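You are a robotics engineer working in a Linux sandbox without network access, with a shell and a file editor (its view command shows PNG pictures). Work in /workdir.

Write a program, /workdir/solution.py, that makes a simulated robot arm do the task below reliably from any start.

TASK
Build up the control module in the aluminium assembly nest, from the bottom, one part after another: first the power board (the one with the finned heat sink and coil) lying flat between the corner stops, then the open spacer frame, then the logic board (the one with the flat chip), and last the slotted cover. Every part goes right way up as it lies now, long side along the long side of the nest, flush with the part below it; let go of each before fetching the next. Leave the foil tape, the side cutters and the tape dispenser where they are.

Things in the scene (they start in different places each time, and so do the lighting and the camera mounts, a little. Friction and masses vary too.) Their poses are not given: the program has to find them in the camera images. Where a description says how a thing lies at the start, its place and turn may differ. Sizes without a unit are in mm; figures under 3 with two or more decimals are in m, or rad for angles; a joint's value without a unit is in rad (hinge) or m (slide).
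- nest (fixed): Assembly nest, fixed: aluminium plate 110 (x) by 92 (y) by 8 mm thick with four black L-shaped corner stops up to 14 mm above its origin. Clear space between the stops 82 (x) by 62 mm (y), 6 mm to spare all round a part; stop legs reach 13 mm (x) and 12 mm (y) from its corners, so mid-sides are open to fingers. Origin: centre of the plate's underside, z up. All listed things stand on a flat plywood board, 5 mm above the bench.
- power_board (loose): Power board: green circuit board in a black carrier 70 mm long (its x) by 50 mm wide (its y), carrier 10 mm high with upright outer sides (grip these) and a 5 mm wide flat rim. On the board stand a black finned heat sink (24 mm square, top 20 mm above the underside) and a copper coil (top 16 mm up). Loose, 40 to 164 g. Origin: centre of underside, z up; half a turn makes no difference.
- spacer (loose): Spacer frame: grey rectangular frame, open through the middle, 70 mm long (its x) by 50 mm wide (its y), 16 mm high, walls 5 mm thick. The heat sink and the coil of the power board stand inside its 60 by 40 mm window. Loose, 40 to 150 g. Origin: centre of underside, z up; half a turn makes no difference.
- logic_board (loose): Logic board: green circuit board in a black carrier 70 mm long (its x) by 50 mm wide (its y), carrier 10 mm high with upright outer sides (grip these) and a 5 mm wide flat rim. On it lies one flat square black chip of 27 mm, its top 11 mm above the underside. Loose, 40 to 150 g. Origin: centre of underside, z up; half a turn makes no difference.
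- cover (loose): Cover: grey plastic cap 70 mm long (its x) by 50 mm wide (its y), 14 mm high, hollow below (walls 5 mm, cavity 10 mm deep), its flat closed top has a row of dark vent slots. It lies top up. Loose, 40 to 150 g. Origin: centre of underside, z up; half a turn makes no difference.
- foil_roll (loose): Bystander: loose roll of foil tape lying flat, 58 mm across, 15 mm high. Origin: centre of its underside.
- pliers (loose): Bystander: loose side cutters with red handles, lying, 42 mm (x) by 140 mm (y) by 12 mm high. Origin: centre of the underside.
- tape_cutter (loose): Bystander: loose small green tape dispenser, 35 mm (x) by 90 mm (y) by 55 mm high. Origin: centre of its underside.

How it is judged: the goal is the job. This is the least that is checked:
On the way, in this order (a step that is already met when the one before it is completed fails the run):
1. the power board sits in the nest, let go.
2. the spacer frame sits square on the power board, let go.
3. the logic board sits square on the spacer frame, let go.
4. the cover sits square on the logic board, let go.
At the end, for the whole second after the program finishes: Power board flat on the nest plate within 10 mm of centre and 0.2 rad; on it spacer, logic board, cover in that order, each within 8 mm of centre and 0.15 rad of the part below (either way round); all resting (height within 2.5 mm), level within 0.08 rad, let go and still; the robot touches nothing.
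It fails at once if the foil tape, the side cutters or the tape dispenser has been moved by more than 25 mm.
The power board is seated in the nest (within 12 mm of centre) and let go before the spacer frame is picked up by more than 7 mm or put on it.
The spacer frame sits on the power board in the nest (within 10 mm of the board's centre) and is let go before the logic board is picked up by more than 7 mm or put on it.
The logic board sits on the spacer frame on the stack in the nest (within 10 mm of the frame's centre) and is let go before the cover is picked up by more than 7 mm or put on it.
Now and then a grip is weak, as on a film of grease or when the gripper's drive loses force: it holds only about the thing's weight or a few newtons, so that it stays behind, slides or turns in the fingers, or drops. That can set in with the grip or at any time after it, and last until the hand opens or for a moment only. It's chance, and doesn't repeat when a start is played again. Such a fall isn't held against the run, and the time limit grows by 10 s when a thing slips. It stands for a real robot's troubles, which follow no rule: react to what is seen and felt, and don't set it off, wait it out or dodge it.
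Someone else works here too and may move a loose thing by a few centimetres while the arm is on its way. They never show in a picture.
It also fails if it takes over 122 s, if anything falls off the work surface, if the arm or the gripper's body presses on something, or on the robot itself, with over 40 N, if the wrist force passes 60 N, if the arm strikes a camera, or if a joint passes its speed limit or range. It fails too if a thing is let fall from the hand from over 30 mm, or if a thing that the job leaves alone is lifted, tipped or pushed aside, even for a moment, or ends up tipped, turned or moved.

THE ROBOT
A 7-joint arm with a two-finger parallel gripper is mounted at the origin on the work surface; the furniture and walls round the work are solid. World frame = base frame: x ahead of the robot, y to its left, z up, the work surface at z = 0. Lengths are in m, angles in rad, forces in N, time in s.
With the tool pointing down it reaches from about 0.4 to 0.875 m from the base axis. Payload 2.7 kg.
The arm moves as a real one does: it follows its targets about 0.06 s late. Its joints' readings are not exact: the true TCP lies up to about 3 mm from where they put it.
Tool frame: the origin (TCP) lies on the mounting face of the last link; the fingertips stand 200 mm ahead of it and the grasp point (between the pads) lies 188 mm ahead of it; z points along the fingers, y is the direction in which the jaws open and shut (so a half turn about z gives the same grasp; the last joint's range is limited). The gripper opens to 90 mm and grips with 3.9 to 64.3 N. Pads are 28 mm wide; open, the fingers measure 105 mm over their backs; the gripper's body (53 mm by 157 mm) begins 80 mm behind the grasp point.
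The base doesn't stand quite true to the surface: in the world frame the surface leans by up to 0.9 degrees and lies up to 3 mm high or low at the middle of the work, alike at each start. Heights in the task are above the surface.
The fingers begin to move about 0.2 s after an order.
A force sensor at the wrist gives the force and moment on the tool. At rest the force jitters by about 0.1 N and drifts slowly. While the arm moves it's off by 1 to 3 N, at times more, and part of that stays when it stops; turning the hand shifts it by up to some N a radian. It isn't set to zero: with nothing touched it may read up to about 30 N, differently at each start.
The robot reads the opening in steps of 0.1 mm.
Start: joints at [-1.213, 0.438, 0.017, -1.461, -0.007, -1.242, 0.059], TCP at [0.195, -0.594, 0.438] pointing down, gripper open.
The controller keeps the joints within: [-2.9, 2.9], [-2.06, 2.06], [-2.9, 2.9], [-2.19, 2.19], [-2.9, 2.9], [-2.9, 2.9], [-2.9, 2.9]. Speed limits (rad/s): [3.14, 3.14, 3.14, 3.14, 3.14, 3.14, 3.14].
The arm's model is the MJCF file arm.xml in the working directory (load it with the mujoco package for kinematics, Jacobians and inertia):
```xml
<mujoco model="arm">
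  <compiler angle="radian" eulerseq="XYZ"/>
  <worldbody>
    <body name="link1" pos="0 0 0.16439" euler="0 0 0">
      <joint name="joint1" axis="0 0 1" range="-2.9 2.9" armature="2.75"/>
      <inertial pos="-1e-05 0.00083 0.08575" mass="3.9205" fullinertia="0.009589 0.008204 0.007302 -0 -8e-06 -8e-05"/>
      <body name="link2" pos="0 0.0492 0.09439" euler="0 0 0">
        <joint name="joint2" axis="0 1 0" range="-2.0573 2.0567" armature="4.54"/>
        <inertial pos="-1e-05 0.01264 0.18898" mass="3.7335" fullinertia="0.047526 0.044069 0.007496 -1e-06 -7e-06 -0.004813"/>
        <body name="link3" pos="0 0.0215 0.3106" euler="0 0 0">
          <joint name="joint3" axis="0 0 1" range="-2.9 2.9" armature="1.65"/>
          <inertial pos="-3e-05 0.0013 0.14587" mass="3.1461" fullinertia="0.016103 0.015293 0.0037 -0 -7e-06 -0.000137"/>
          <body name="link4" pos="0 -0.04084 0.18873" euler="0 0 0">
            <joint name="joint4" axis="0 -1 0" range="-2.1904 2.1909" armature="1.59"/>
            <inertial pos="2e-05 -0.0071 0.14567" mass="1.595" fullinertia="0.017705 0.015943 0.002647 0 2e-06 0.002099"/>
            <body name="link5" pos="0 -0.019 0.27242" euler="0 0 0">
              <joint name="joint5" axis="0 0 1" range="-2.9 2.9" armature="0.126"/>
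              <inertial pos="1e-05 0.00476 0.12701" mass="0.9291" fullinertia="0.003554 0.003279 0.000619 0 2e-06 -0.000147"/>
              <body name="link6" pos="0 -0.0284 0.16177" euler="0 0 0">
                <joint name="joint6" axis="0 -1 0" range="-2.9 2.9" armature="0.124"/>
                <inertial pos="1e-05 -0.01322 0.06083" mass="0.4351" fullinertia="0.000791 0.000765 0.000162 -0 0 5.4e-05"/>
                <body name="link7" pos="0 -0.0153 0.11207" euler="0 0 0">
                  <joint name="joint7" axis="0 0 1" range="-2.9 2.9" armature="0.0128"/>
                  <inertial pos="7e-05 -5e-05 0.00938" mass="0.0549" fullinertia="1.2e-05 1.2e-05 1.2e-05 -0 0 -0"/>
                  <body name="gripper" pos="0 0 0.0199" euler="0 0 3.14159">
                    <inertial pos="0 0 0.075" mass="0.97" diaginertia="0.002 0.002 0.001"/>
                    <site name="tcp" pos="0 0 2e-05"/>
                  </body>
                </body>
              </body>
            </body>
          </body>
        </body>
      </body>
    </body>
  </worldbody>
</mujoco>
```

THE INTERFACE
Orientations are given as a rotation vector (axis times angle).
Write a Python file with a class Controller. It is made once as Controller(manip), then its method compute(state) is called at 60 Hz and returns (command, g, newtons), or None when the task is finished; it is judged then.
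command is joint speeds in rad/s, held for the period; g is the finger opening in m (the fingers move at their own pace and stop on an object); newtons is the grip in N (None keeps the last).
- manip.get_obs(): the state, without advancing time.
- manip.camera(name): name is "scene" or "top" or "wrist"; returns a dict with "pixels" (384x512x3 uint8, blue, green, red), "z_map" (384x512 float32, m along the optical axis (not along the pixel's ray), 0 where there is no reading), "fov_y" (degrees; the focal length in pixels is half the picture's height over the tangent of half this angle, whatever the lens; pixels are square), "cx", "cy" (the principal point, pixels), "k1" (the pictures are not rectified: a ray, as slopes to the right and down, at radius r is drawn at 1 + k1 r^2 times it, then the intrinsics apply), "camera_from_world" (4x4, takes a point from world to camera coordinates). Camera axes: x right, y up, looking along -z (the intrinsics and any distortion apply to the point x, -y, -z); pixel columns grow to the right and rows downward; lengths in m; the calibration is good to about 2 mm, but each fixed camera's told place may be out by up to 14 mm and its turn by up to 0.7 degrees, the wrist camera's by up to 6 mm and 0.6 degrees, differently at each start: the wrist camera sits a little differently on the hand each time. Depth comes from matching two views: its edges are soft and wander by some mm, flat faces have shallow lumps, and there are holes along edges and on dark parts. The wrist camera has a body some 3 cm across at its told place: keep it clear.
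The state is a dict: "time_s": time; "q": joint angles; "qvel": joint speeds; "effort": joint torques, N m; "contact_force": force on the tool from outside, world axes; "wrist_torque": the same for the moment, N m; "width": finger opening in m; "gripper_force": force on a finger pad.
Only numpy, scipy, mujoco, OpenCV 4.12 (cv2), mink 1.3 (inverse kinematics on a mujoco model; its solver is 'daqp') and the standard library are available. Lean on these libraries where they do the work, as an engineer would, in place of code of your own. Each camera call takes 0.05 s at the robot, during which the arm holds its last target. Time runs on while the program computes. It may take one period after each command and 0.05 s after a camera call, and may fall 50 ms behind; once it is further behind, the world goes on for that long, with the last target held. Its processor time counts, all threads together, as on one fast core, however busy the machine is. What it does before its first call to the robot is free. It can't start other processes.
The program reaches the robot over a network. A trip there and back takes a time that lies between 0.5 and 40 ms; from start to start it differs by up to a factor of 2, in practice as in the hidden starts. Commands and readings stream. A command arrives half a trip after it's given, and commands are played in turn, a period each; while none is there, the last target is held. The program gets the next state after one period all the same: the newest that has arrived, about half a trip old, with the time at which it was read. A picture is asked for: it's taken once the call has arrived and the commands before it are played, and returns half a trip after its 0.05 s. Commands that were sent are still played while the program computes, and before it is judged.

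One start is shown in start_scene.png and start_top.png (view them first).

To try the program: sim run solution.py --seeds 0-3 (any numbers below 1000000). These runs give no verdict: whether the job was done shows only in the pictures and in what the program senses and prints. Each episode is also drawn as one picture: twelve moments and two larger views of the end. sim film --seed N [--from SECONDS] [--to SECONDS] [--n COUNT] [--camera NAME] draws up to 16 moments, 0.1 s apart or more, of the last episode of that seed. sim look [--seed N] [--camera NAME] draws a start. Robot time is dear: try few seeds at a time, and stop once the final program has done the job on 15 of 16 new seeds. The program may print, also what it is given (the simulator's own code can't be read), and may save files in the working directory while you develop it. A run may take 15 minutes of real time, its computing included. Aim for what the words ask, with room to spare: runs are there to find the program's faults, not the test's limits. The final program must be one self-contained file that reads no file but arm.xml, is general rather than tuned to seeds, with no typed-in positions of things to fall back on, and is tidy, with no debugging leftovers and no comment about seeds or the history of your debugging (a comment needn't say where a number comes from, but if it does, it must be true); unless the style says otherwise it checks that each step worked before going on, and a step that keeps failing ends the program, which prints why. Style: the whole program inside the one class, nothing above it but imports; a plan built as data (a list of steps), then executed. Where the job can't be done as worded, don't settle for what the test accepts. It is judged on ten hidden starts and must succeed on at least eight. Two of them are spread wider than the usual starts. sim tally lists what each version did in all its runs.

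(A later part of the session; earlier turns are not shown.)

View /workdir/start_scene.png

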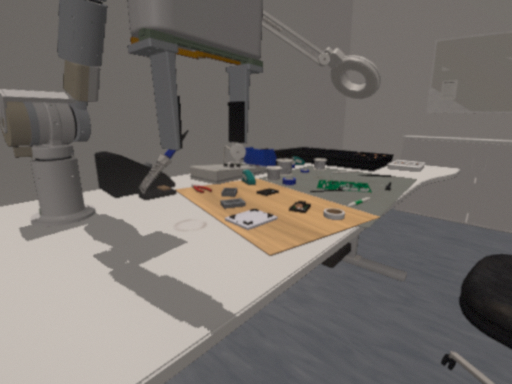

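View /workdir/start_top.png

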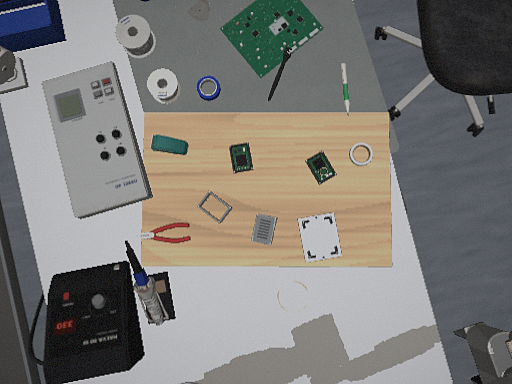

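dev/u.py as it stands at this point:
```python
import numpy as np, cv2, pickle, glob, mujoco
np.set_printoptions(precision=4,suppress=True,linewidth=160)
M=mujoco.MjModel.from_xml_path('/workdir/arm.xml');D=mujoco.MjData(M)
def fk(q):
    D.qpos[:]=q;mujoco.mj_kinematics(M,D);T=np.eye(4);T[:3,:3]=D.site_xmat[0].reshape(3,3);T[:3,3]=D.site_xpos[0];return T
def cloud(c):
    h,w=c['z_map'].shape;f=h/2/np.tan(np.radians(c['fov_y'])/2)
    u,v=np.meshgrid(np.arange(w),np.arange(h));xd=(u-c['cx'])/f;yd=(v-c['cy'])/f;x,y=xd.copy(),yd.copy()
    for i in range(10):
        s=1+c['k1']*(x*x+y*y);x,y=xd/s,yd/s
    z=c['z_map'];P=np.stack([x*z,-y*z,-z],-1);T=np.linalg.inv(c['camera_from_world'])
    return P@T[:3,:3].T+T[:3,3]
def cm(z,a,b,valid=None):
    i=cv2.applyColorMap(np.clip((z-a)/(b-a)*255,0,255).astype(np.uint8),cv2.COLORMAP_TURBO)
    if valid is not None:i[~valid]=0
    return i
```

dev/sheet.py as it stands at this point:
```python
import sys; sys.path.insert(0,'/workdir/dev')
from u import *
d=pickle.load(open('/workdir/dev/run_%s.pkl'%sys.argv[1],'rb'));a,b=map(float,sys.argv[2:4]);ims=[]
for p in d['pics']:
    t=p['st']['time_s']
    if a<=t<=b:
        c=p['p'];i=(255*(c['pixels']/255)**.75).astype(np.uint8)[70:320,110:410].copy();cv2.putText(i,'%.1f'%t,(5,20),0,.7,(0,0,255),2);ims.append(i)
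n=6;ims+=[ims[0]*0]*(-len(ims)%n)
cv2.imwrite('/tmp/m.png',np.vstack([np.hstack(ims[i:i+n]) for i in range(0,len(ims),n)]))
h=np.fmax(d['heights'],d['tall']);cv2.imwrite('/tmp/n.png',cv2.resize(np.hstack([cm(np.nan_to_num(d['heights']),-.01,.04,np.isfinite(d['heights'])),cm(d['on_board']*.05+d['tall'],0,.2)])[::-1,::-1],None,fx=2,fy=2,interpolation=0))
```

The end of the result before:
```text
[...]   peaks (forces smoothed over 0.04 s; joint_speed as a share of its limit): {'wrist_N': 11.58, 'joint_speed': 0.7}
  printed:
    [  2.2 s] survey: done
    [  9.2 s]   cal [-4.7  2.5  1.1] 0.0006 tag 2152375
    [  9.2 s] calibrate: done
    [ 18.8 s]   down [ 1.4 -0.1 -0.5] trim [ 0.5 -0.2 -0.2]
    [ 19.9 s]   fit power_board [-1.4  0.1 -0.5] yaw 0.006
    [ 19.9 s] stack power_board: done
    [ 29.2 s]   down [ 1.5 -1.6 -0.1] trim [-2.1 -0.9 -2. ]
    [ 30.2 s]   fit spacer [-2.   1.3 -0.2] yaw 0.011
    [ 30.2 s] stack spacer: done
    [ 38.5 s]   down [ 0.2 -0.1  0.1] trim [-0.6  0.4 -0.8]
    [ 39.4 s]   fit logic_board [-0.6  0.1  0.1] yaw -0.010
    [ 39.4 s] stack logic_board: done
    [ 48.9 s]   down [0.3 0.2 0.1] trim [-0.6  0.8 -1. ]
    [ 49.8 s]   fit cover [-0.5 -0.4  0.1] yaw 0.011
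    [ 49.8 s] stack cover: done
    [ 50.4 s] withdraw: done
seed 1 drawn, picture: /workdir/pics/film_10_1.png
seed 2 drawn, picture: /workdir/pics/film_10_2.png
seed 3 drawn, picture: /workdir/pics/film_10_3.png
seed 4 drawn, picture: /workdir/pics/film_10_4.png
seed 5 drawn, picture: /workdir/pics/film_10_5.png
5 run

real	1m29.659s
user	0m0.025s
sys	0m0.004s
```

```bash
cd /workdir; cat > dev/tr.py <<'E'
import sys; sys.path.insert(0,'/workdir/dev')
from u import *
d=pickle.load(open('/workdir/dev/run_%s.pkl'%sys.argv[1],'rb'));a,b=map(float,sys.argv[2:4]);k=int(sys.argv[4])
np.set_printoptions(precision=1)
for st,T,g in [l for l in d['log'] if a<=l[0]['time_s']<=b][::k]:
    F=fk(st['q']);p=F[:3,3]+.2*F[:3,2]
    print('%.2f'%st['time_s'],T[:3,3]*1000,'err',(p-T[:3,3])*1000,'F',st['contact_force'],'g %.1f w %.1f f %.1f'%(g*1000,st['width']*1000,st['gripper_force']),'q3,5 %.1f %.1f q4 %.3f'%(st['q'][2]*1000,st['q'][4]*1000,st['q'][3]))
E
python dev/tr.py 2148183 12.4 14.2 3; echo; python dev/tr.py 2148183 16.9 18.2 3; echo; python dev/tr.py 2152375 27.2 29.8 4;echo; python dev/tr.py 2148185 15.8 18 4; python dev/sheet.py 2148183 10 27
```

View /tmp/m.png

```text
12.41 [ 443.4 -304.3    9.6] err [0.  0.1 1.8] F [ 0.6 -4.7 -1.4] g 78.0 w 78.0 f 0.0 q3,5 1.6 1.9 q4 -1.912
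12.46 [ 443.4 -304.3    8.5] err [0.  0.1 1.8] F [ 0.7 -4.3 -1.5] g 78.0 w 78.0 f 0.0 q3,5 1.6 1.9 q4 -1.912
12.51 [ 443.4 -304.3    7.4] err [0.  0.1 1.8] F [ 0.4 -4.1 -0.9] g 78.0 w 78.0 f 0.0 q3,5 1.6 1.9 q4 -1.912
12.56 [ 443.4 -304.3    6.3] err [0.  0.1 1.8] F [ 1.2 -4.4 -1.5] g 78.0 w 78.0 f 0.0 q3,5 1.6 1.8 q4 -1.913
12.61 [ 443.4 -304.3    6. ] err [0.1 0.  1.1] F [ 0.8 -4.1 -1.7] g 78.0 w 78.0 f 0.0 q3,5 1.6 1.9 q4 -1.913
12.66 [ 443.4 -304.3    6. ] err [-0.1  0.1  0.2] F [ 0.7 -4.3 -1.7] g 78.0 w 78.0 f 0.0 q3,5 1.6 1.9 q4 -1.914
12.71 [ 443.4 -304.3    6. ] err [-0.2  0.2 -0. ] F [ 0.8 -4.3 -1.5] g 42.0 w 78.0 f 0.0 q3,5 1.6 1.9 q4 -1.914
12.76 [ 443.4 -304.3    6. ] err [-0.2  0.2 -0.1] F [ 0.7 -4.1 -1.6] g 42.0 w 78.0 f 0.0 q3,5 1.6 1.9 q4 -1.914
12.81 [ 443.4 -304.3    6. ] err [-0.2  0.2 -0. ] F [ 0.8 -4.1 -1.7] g 42.0 w 78.0 f 0.0 q3,5 1.6 1.8 q4 -1.914
12.86 [ 443.4 -304.3    6. ] err [-0.1  0.2 -0. ] F [ 0.7 -4.2 -1.7] g 42.0 w 78.0 f 0.0 q3,5 1.7 1.9 q4 -1.914
12.91 [ 443.4 -304.3    6. ] err [-0.1  0.2 -0. ] F [ 0.8 -4.2 -1.8] g 42.0 w 78.0 f 0.0 q3,5 1.6 1.8 q4 -1.914
12.96 [ 443.4 -304.3    6. ] err [-0.2  0.2  0. ] F [ 0.8 -4.2 -1.7] g 42.0 w 75.3 f 0.0 q3,5 1.6 1.9 q4 -1.914
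13.01 [ 443.4 -304.3    6. ] err [-0.2  0.2 -0.1] F [ 0.7 -4.3 -1.8] g 42.0 w 70.6 f 0.0 q3,5 1.7 1.9 q4 -1.914
13.06 [ 443.4 -304.3    6. ] err [-0.1  0.2 -0. ] F [ 0.6 -4.3 -1.7] g 42.0 w 65.0 f 0.0 q3,5 1.6 1.9 q4 -1.914
13.11 [ 443.4 -304.3    6. ] err [-0.1  0.2 -0. ] F [ 0.7 -4.1 -1.7] g 42.0 w 59.1 f 0.0 q3,5 1.7 1.9 q4 -1.914
13.16 [ 443.4 -304.3    6. ] err [-0.2  0.2 -0. ] F [ 0.6 -4.3 -1.7] g 42.0 w 53.1 f 0.0 q3,5 1.6 1.9 q4 -1.914
13.21 [ 443.4 -304.3    6. ] err [-0.2  0.2 -0. ] F [ 1.  -3.7 -1.4] g 42.0 w 49.7 f 40.0 q3,5 1.7 1.9 q4 -1.914
13.26 [ 443.4 -304.3    6. ] err [-0.3  0.  -0. ] F [ 1.2 -3.6 -1.8] g 42.0 w 49.7 f 40.0 q3,5 1.6 1.9 q4 -1.914
13.31 [ 443.4 -304.3    6.1] err [-0.3 -0.1 -0.1] F [ 1.3 -3.7 -1.8] g 42.0 w 49.7 f 40.0 q3,5 1.7 1.9 q4 -1.914
13.36 [ 443.4 -304.3    7.3] err [-0.4 -0.1 -1.4] F [ 1.2 -3.8 -1.7] g 42.0 w 49.7 f 40.0 q3,5 1.6 1.9 q4 -1.914
13.41 [ 443.4 -304.3   10.2] err [-0.3 -0.2 -4.3] F [ 0.8 -4.7 -1.8] g 42.0 w 49.8 f 20.4 q3,5 1.6 2.1 q4 -1.914
13.46 [ 443.4 -304.3   14.1] err [-0.5 -0.  -8. ] F [ 1.5 -5.  -3.8] g 42.0 w 49.9 f 14.7 q3,5 1.6 2.4 q4 -1.914
13.51 [ 443.4 -304.3   17.8] err [-1.9  0.8 -9.8] F [ 0.7 -4.3 -3.8] g 42.0 w 49.8 f 14.1 q3,5 1.6 2.4 q4 -1.914
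13.56 [ 443.4 -304.3   20.2] err [-3.1  1.6 -8.8] F [ 0.7 -4.8 -2.6] g 42.0 w 49.5 f 14.0 q3,5 1.6 2.5 q4 -1.914
13.61 [ 443.3 -304.3   20.9] err [-3.6  1.9 -6. ] F [ 0.6 -4.7 -2.2] g 42.0 w 45.1 f 0.0 q3,5 1.6 2.5 q4 -1.914
13.66 [ 443.3 -304.3   21. ] err [-3.2  1.6 -3.3] F [ 1.6 -4.5 -1.6] g 57.6 w 43.1 f 0.0 q3,5 1.6 2.5 q4 -1.913
13.71 [ 443.3 -304.3   21. ] err [-2.4  1.2 -1.9] F [ 0.7 -4.4 -2.3] g 57.6 w 42.4 f 0.0 q3,5 1.6 2.5 q4 -1.912
13.76 [ 443.3 -304.3   21. ] err [-1.8  0.8 -1.2] F [ 1.1 -4.3 -2. ] g 57.6 w 42.2 f 0.0 q3,5 1.6 2.4 q4 -1.911
13.81 [ 443.3 -304.3   21. ] err [-1.5  0.6 -1. ] F [ 1.3 -4.6 -2.6] g 57.6 w 42.1 f 0.0 q3,5 1.6 2.5 q4 -1.910
13.86 [ 443.3 -304.3   21. ] err [-1.3  0.5 -0.8] F [ 1.1 -4.  -2.9] g 57.6 w 42.4 f 0.0 q3,5 1.6 2.4 q4 -1.909
13.91 [ 443.3 -304.3   21. ] err [-1.1  0.4 -0.6] F [ 1.1 -4.3 -2.5] g 57.6 w 46.1 f 0.0 q3,5 1.6 2.5 q4 -1.909
13.96 [ 443.3 -304.3   21. ] err [-0.9  0.3 -0.5] F [ 0.7 -3.9 -2.4] g 57.6 w 51.2 f 0.0 q3,5 1.6 2.4 q4 -1.909
14.01 [ 443.3 -304.3   21.5] err [-0.7  0.2 -0.9] F [ 1.1 -4.4 -2.5] g 57.6 w 55.3 f 0.0 q3,5 1.6 2.5 q4 -1.908
14.06 [ 443.3 -304.3   24.8] err [-0.6  0.1 -3.8] F [ 1.1 -4.5 -2.9] g 57.6 w 56.8 f 0.0 q3,5 1.6 2.5 q4 -1.908
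14.11 [ 443.3 -304.3   31.5] err [-1.   0.4 -8.9] F [ 1.2 -4.7 -3.2] g 57.6 w 57.3 f 0.0 q3,5 1.6 2.5 q4 -1.907
14.16 [ 443.2 -304.3   41. ] err [ -1.6   0.8 -13.9] F [ 1.5 -3.7 -2.2] g 57.6 w 57.5 f 0.0 q3,5 1.7 2.5 q4 -1.905

16.90 [ 441.2 -302.6    6. ] err [-0.   0.3  0.1] F [ 1.1 -4.4 -2.4] g 78.0 w 78.0 f 0.0 q3,5 1.6 2.4 q4 -1.921
16.95 [ 441.2 -302.6    6. ] err [-0.1  0.3 -0. ] F [ 0.7 -4.5 -2. ] g 42.0 w 78.0 f 0.0 q3,5 1.6 2.5 q4 -1.921
17.00 [ 441.2 -302.6    6. ] err [-0.   0.3 -0. ] F [ 0.8 -4.3 -2. ] g 42.0 w 78.0 f 0.0 q3,5 1.6 2.5 q4 -1.921
17.05 [ 441.2 -302.6    6. ] err [-0.1  0.3 -0. ] F [ 0.8 -4.4 -2. ] g 42.0 w 78.0 f 0.0 q3,5 1.7 2.4 q4 -1.921
17.10 [ 441.2 -302.6    6. ] err [-0.1  0.3 -0. ] F [ 0.8 -4.3 -2.1] g 42.0 w 78.0 f 0.0 q3,5 1.6 2.4 q4 -1.921
17.15 [ 441.2 -302.6    6. ] err [-0.1  0.3 -0. ] F [ 1.  -4.4 -2.1] g 42.0 w 77.5 f 0.0 q3,5 1.6 2.4 q4 -1.921
17.20 [ 441.2 -302.6    6. ] err [-0.1  0.3 -0. ] F [ 0.9 -4.5 -2.1] g 42.0 w 73.9 f 0.0 q3,5 1.6 2.5 q4 -1.921
17.25 [ 441.2 -302.6    6. ] err [-0.   0.3 -0. ] F [ 0.9 -4.4 -2.1] g 42.0 w 68.8 f 0.0 q3,5 1.7 2.4 q4 -1.921
17.30 [ 441.2 -302.6    6. ] err [-0.1  0.3 -0. ] F [ 0.6 -4.2 -2.1] g 42.0 w 63.1 f 0.0 q3,5 1.6 2.5 q4 -1.921
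17.35 [ 441.2 -302.6    6. ] err [-0.   0.3 -0. ] F [ 0.8 -4.3 -2.3] g 42.0 w 57.1 f 0.0 q3,5 1.6 2.4 q4 -1.921
17.40 [ 441.2 -302.6    6. ] err [-0.1  0.4 -0. ] F [ 0.8 -4.4 -2. ] g 42.0 w 51.2 f 0.0 q3,5 1.7 2.5 q4 -1.921
17.45 [ 441.2 -302.6    6. ] err [-0.   0.3  0. ] F [ 0.8 -4.1 -1.8] g 42.0 w 49.7 f 40.0 q3,5 1.7 2.5 q4 -1.921
17.50 [ 441.2 -302.6    6. ] err [-0.   0.3  0. ] F [ 0.8 -4.4 -2.2] g 42.0 w 49.7 f 40.0 q3,5 1.6 2.4 q4 -1.921
17.55 [ 441.2 -302.6    6.3] err [-0.   0.3 -0.4] F [ 0.1 -4.5 -1. ] g 42.0 w 49.7 f 40.0 q3,5 1.9 2.4 q4 -1.921
17.60 [ 441.1 -302.6    8.1] err [ 0.   0.3 -2.2] F [ 0.  -3.9  0.9] g 42.0 w 49.7 f 40.0 q3,5 2.3 2.4 q4 -1.921
17.65 [ 441.1 -302.6   11.5] err [ 0.1  0.3 -5.6] F [ 0.8 -4.2 -1.5] g 42.0 w 49.9 f 10.2 q3,5 2.6 2.5 q4 -1.921
17.70 [ 441.1 -302.6   15.4] err [-0.4  0.5 -8.8] F [ 1.9 -4.  -3.8] g 42.0 w 49.9 f 6.5 q3,5 2.8 2.5 q4 -1.921
17.75 [ 441.1 -302.6   18.8] err [-2.   1.3 -9.7] F [ 0.4 -4.1 -2.4] g 42.0 w 49.9 f 6.1 q3,5 2.7 2.4 q4 -1.921
17.80 [ 441.1 -302.6   20.6] err [-3.1  1.9 -7.9] F [ 0.6 -4.3 -2.4] g 42.0 w 48.8 f 0.9 q3,5 2.7 2.4 q4 -1.921
17.85 [ 441.1 -302.6   21. ] err [-3.4  2.1 -5. ] F [ 1.3 -3.9 -1.6] g 42.0 w 44.4 f 0.0 q3,5 2.8 2.5 q4 -1.921
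17.90 [ 441.1 -302.6   21. ] err [-2.7  1.7 -2.7] F [ 1.4 -3.7 -1.5] g 57.7 w 42.8 f 0.0 q3,5 2.7 2.5 q4 -1.920
17.95 [ 441.1 -302.6   21. ] err [-2.   1.2 -1.6] F [ 0.9 -4.3 -2.2] g 57.7 w 42.3 f 0.0 q3,5 2.7 2.5 q4 -1.918
18.00 [ 441.1 -302.6   21. ] err [-1.5  0.9 -1.2] F [ 0.7 -4.3 -2. ] g 57.7 w 42.1 f 0.0 q3,5 2.8 2.5 q4 -1.917
18.05 [ 441.1 -302.6   21. ] err [-1.2  0.8 -1. ] F [ 0.9 -4.2 -2.1] g 57.7 w 42.1 f 0.0 q3,5 2.8 2.5 q4 -1.917
18.10 [ 441.1 -302.6   21. ] err [-1.   0.6 -0.8] F [ 1.1 -4.4 -2.2] g 57.7 w 43.3 f 0.0 q3,5 2.7 2.5 q4 -1.916
18.15 [ 441.1 -302.6   21. ] err [-0.7  0.5 -0.6] F [ 0.9 -4.4 -2.3] g 57.7 w 47.7 f 0.0 q3,5 2.8 2.5 q4 -1.916
18.20 [ 441.1 -302.6   21. ] err [-0.6  0.3 -0.4] F [ 1.  -4.5 -1.9] g 57.7 w 53.0 f 0.0 q3,5 2.7 2.5 q4 -1.916

27.20 [ 664.6 -220.2   49.5] err [-13.   -8.7   5.9] F [ 1.  -5.   0.1] g 42.0 w 49.8 f 40.0 q3,5 1.9 0.3 q4 -1.462
27.27 [ 672.4 -216.    49.5] err [-6.2 -5.3  5.7] F [ 2.1 -4.5 -2.7] g 42.0 w 49.8 f 40.0 q3,5 2.0 0.3 q4 -1.427
27.33 [ 675.  -214.6   49.5] err [ 0.3 -1.6  5.3] F [ 3.  -4.2 -1.9] g 42.0 w 49.8 f 40.0 q3,5 2.0 0.4 q4 -1.405
27.40 [ 675.1 -214.5   49.5] err [3.1 0.7 4.6] F [ 2.1 -5.8 -2.4] g 42.0 w 49.8 f 40.0 q3,5 1.9 0.4 q4 -1.396
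27.47 [ 675.1 -214.5   49.5] err [2.6 1.  3.8] F [ 1.3 -5.9 -2.1] g 42.0 w 49.8 f 40.0 q3,5 1.9 -0.0 q4 -1.396
27.53 [ 675.1 -214.5   49.5] err [2.5 0.8 3.7] F [ 1.2 -5.9 -1.8] g 42.0 w 49.8 f 40.0 q3,5 1.9 -1.0 q4 -1.396
27.65 [ 675.1 -214.5   49.4] err [2.3 0.8 3.2] F [ 1.1 -6.1 -1.3] g 42.0 w 49.8 f 40.0 q3,5 1.8 -1.0 q4 -1.396
27.72 [ 675.1 -214.5   46.7] err [1.8 0.2 5.3] F [ 0.7 -6.3 -1.6] g 42.0 w 49.8 f 40.0 q3,5 0.8 -1.0 q4 -1.396
27.78 [ 675.1 -214.5   40.8] err [ 1.2 -0.2  9.3] F [-0.3 -6.2 -1.6] g 42.0 w 49.8 f 40.0 q3,5 -0.1 -1.0 q4 -1.396
27.85 [ 675.1 -214.5   34.3] err [ 1.8 -0.5 10.6] F [ 1.1 -6.7 -2.1] g 42.0 w 49.8 f 40.0 q3,5 -0.4 -1.0 q4 -1.398
27.92 [ 675.  -214.5   30.7] err [ 1.3 -0.2  6.6] F [ 1.9 -4.6 -2.8] g 42.0 w 49.8 f 40.0 q3,5 -0.4 -1.0 q4 -1.403
27.98 [ 675.  -214.5   30.3] err [-0.   0.5  1. ] F [ 1.6 -5.4 -2.2] g 42.0 w 49.8 f 40.0 q3,5 -0.5 -1.0 q4 -1.407
28.05 [ 675.  -214.5   30.3] err [-0.6  0.9 -0.9] F [ 0.5 -5.8 -1.9] g 42.0 w 49.8 f 40.0 q3,5 -0.5 -1.0 q4 -1.408
28.12 [ 675.  -214.5   30.3] err [-0.2  1.  -0.8] F [ 0.9 -6.  -2. ] g 42.0 w 49.8 f 40.0 q3,5 -0.4 -1.0 q4 -1.408
28.18 [ 675.  -214.5   30.3] err [-0.2  1.  -0.9] F [ 0.9 -6.  -2. ] g 42.0 w 49.8 f 40.0 q3,5 -0.4 -1.0 q4 -1.409
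28.25 [ 675.  -214.5   30.3] err [-0.2  1.  -0.8] F [ 1.2 -6.  -2. ] g 42.0 w 49.8 f 40.0 q3,5 -0.5 -1.0 q4 -1.408
28.32 [ 675.  -214.5   29.9] err [-0.2  1.1 -0.4] F [ 1.3 -6.2 -2. ] g 42.0 w 49.8 f 40.0 q3,5 -0.4 -1.0 q4 -1.408
28.38 [ 675.  -214.5   29.3] err [-0.2  1.1  0.1] F [ 1.2 -6.3 -2.1] g 42.0 w 49.8 f 40.0 q3,5 -0.4 -1.0 q4 -1.408
28.45 [ 675.  -214.5   28.8] err [-0.2  1.1  0.6] F [ 1.2 -6.1 -1.9] g 42.0 w 49.8 f 40.0 q3,5 -0.4 -1.0 q4 -1.408
28.52 [ 675.  -214.5   28.3] err [-0.2  1.   1.2] F [ 0.9 -6.2 -1.9] g 42.0 w 49.8 f 40.0 q3,5 -0.5 -1.0 q4 -1.408
28.58 [ 675.1 -214.5   27.7] err [-0.   1.   1.7] F [ 0.8 -6.  -1.9] g 42.0 w 49.8 f 40.0 q3,5 -0.4 -1.0 q4 -1.408
28.65 [ 675.1 -214.5   27.2] err [0.5 0.9 2.2] F [ 0.5 -6.  -2.1] g 42.0 w 49.8 f 40.0 q3,5 -0.4 -1.0 q4 -1.408
28.72 [ 675.1 -214.5   26.7] err [1.  0.8 2.6] F [ 1.  -6.3 -1.9] g 42.0 w 49.8 f 40.0 q3,5 -0.4 -1.0 q4 -1.408
28.78 [ 675.1 -214.5   26.1] err [1.3 0.6 2.3] F [ 0.  -6.1 -1.7] g 42.0 w 49.8 f 40.0 q3,5 -0.5 -1.0 q4 -1.408
28.85 [ 675.1 -214.5   25.6] err [1.5 0.2 1.8] F [ 1.3 -6.  -2. ] g 42.0 w 49.8 f 40.0 q3,5 -0.4 -1.0 q4 -1.408
28.92 [ 675.1 -214.5   25.1] err [ 1.7 -0.6  1.6] F [ 0.8 -6.4 -2. ] g 42.0 w 49.8 f 40.0 q3,5 -0.4 -1.0 q4 -1.408
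28.98 [ 675.1 -214.5   24.5] err [ 2.  -1.3  1.6] F [ 1.2 -6.5 -2.2] g 42.0 w 49.8 f 40.0 q3,5 -0.4 -1.0 q4 -1.409
29.05 [ 675.1 -214.5   24.1] err [ 1.4 -1.5  1.1] F [ 1.4 -5.9  2.3] g 42.0 w 49.8 f 40.0 q3,5 -0.4 -1.0 q4 -1.411
29.12 [ 675.1 -214.5   24.1] err [ 1.4 -1.6  1. ] F [ 1.7 -5.1 10.2] g 42.0 w 49.8 f 40.0 q3,5 -0.4 -1.0 q4 -1.411
29.18 [ 675.1 -214.5   24.1] err [ 1.4 -1.5  1. ] F [ 1.6 -5.2 10.2] g 42.0 w 49.8 f 40.0 q3,5 -0.4 -1.0 q4 -1.411
29.25 [ 675.1 -214.5   24.1] err [ 1.4 -1.5  1. ] F [ 1.8 -5.2 10.4] g 64.0 w 49.8 f 40.0 q3,5 -0.5 -1.0 q4 -1.411
29.32 [ 675.1 -214.5   24.1] err [ 1.4 -1.5  1. ] F [ 1.8 -5.2 10.4] g 64.0 w 49.8 f 40.0 q3,5 -0.4 -1.0 q4 -1.411
29.38 [ 675.1 -214.5   24.1] err [ 1.4 -1.6  1. ] F [ 1.6 -5.4 10.3] g 64.0 w 49.8 f 40.0 q3,5 -0.4 -1.0 q4 -1.411
29.45 [ 675.1 -214.5   24.1] err [ 0.8 -1.4  0.3] F [ 0.6 -6.3 -1.4] g 64.0 w 52.4 f 0.0 q3,5 -0.4 -1.0 q4 -1.413
29.52 [ 675.1 -214.5   24.1] err [-0.2 -1.2 -0.3] F [ 0.9 -6.1 -1.2] g 64.0 w 59.1 f 0.0 q3,5 -0.5 -1.0 q4 -1.414
29.58 [ 675.1 -214.5   26.5] err [-0.6 -1.  -2.9] F [ 1.  -6.3 -0.9] g 64.0 w 62.8 f 0.0 q3,5 -0.4 -1.0 q4 -1.415
29.65 [ 675.  -214.5   34.7] err [ -0.7  -1.4 -11.2] F [ 1.  -6.1 -1.2] g 64.0 w 63.7 f 0.0 q3,5 -0.5 -1.0 q4 -1.415
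29.72 [ 674.9 -214.5   47.7] err [ -3.7  -0.8 -21.9] F [ 0.2 -6.8 -3.6] g 64.0 w 64.0 f 0.0 q3,5 -0.4 -1.0 q4 -1.415
29.78 [ 674.8 -214.4   61.6] err [ -7.2  -0.1 -26.2] F [-0.9 -5.2 -3.5] g 64.0 w 64.0 f 0.0 q3,5 -0.5 -1.0 q4 -1.413

15.81 [458.1 -74.8  34.9] err [ 0.1  2.  -0.7] F [-6.  -0.1 -2.8] g 42.0 w 49.7 f 40.0 q3,5 0.9 1.6 q4 -2.087
15.88 [458.1 -74.8  34.9] err [ 0.3  2.  -0.5] F [-5.6 -0.6 -2.7] g 42.0 w 49.7 f 40.0 q3,5 1.0 1.6 q4 -2.087
15.94 [458.1 -74.8  34.9] err [ 0.4  2.  -0.4] F [-5.7 -0.8 -2.8] g 42.0 w 49.7 f 40.0 q3,5 0.9 1.5 q4 -2.087
16.06 [458.1 -74.8  34.1] err [0.5 1.7 0.6] F [-6.1 -1.1 -2.8] g 42.0 w 49.7 f 40.0 q3,5 0.9 0.4 q4 -2.087
16.12 [458.1 -74.7  30.5] err [1.  1.5 4.1] F [-5.6 -0.6 -3.3] g 42.0 w 49.7 f 40.0 q3,5 0.9 -0.1 q4 -2.087
16.19 [458.1 -74.6  25.2] err [2.4 1.3 8.5] F [-6.7 -0.6 -2.4] g 42.0 w 49.7 f 40.0 q3,5 0.9 -0.5 q4 -2.089
16.26 [458.1 -74.6  21. ] err [3.  1.5 8.7] F [-5.3 -1.  -3.1] g 42.0 w 49.7 f 40.0 q3,5 1.0 -0.6 q4 -2.092
16.32 [458.1 -74.6  19.7] err [2.1 1.9 4.8] F [-5.7 -0.8 -4.1] g 42.0 w 49.7 f 40.0 q3,5 1.0 -0.6 q4 -2.095
16.39 [458.1 -74.6  19.6] err [1.  2.2 1.7] F [-5.9 -0.4 -3.6] g 42.0 w 49.7 f 40.0 q3,5 1.0 -0.7 q4 -2.096
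16.46 [458.1 -74.6  19.6] err [0.7 2.3 0.8] F [-5.7 -0.6 -2.9] g 42.0 w 49.7 f 40.0 q3,5 1.0 -0.9 q4 -2.096
16.52 [458.1 -74.6  19.6] err [0.7 2.4 0.7] F [-5.6 -0.7 -2.6] g 42.0 w 49.7 f 40.0 q3,5 1.0 -1.0 q4 -2.096
16.59 [458.1 -74.6  19.6] err [0.7 2.3 0.5] F [-5.4 -1.  -3. ] g 42.0 w 49.7 f 40.0 q3,5 0.9 -1.0 q4 -2.096
16.66 [458.1 -74.6  19.5] err [0.8 2.4 0.4] F [-5.4 -0.6 -3. ] g 42.0 w 49.7 f 40.0 q3,5 1.0 -1.0 q4 -2.096
16.73 [458.1 -74.6  19. ] err [0.8 2.3 0.6] F [-5.5 -0.6 -3.2] g 42.0 w 49.7 f 40.0 q3,5 1.0 -1.0 q4 -2.096
16.79 [458.1 -74.6  18.4] err [1.  2.1 0.7] F [-5.8 -0.5 -2.6] g 42.0 w 49.7 f 40.0 q3,5 1.0 -1.0 q4 -2.096
16.86 [458.2 -74.6  17.9] err [0.7 1.4 0.5] F [-5.3 -0.2 -2.9] g 42.0 w 49.7 f 40.0 q3,5 0.9 -0.9 q4 -2.097
16.93 [458.2 -74.6  17.4] err [-0.1  0.6  0.3] F [-5.6 -0.5 -2.9] g 42.0 w 49.7 f 40.0 q3,5 0.9 -1.0 q4 -2.098
16.99 [458.2 -74.6  16.8] err [-0.5 -0.1  0.2] F [-5.9 -0.6 -2.9] g 42.0 w 49.7 f 40.0 q3,5 0.9 -1.0 q4 -2.098
17.06 [458.2 -74.6  16.3] err [-0.5 -0.5  0.3] F [-5.6 -0.4 -3. ] g 42.0 w 49.7 f 40.0 q3,5 0.9 -1.0 q4 -2.099
17.12 [458.2 -74.6  15.8] err [-0.4 -0.8  0.4] F [-6.1 -0.5 -3. ] g 42.0 w 49.7 f 40.0 q3,5 1.0 -1.0 q4 -2.098
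17.19 [458.2 -74.6  15.2] err [-0.5 -1.1  0.5] F [-5.7 -0.5 -2.7] g 42.0 w 49.7 f 40.0 q3,5 0.4 -1.0 q4 -2.098
17.26 [458.2 -74.6  14.7] err [-0.6 -1.6  0.6] F [-5.6 -0.9 -2.9] g 42.0 w 49.7 f 40.0 q3,5 -0.5 -1.0 q4 -2.099
17.32 [458.2 -74.6  14.2] err [-0.5 -1.7  0.7] F [-5.4 -0.3 -2.5] g 42.0 w 49.7 f 40.0 q3,5 -0.9 -1.0 q4 -2.099
17.39 [458.2 -74.6  13.6] err [-0.3 -1.8  0.7] F [-5.4 -0.5 -2.2] g 42.0 w 49.7 f 40.0 q3,5 -0.9 -1.0 q4 -2.098
17.46 [458.2 -74.6  13.6] err [-0.3 -1.8  0.6] F [-6.5  1.2  7.6] g 42.0 w 49.7 f 40.0 q3,5 -0.9 -1.4 q4 -2.098
17.52 [458.2 -74.6  13.6] err [-0.3 -1.8  0.6] F [-6.4  1.4  7.7] g 42.0 w 49.7 f 40.0 q3,5 -0.9 -1.4 q4 -2.098
17.59 [458.2 -74.6  13.6] err [-0.3 -1.9  0.6] F [-6.4  1.4  7.8] g 64.0 w 49.7 f 40.0 q3,5 -0.9 -1.4 q4 -2.098
17.66 [458.2 -74.6  13.6] err [-0.3 -1.9  0.6] F [-6.3  1.3  7.7] g 64.0 w 49.7 f 40.0 q3,5 -0.9 -1.4 q4 -2.098
17.73 [458.2 -74.6  13.6] err [-0.3 -1.9  0.6] F [-6.5  1.2  7.7] g 64.0 w 49.7 f 40.0 q3,5 -0.9 -1.4 q4 -2.098
17.79 [458.2 -74.6  13.6] err [-0.3 -1.9  0.4] F [-5.9 -0.4 -2.3] g 64.0 w 51.1 f 0.0 q3,5 -0.9 -1.4 q4 -2.099
17.86 [458.2 -74.6  13.6] err [-0.1 -1.9  0.3] F [-5.8 -0.7 -1.5] g 64.0 w 57.0 f 0.0 q3,5 -0.9 -1.4 q4 -2.099
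17.93 [458.2 -74.6  14.2] err [-0.  -1.9 -0.3] F [-5.3 -0.2 -1.4] g 64.0 w 62.2 f 0.0 q3,5 -0.9 -1.4 q4 -2.098
17.99 [458.1 -74.6  19.1] err [-0.  -1.9 -5.2] F [-5.3 -0.2 -1.6] g 64.0 w 63.6 f 0.0 q3,5 -0.9 -1.4 q4 -2.098
```

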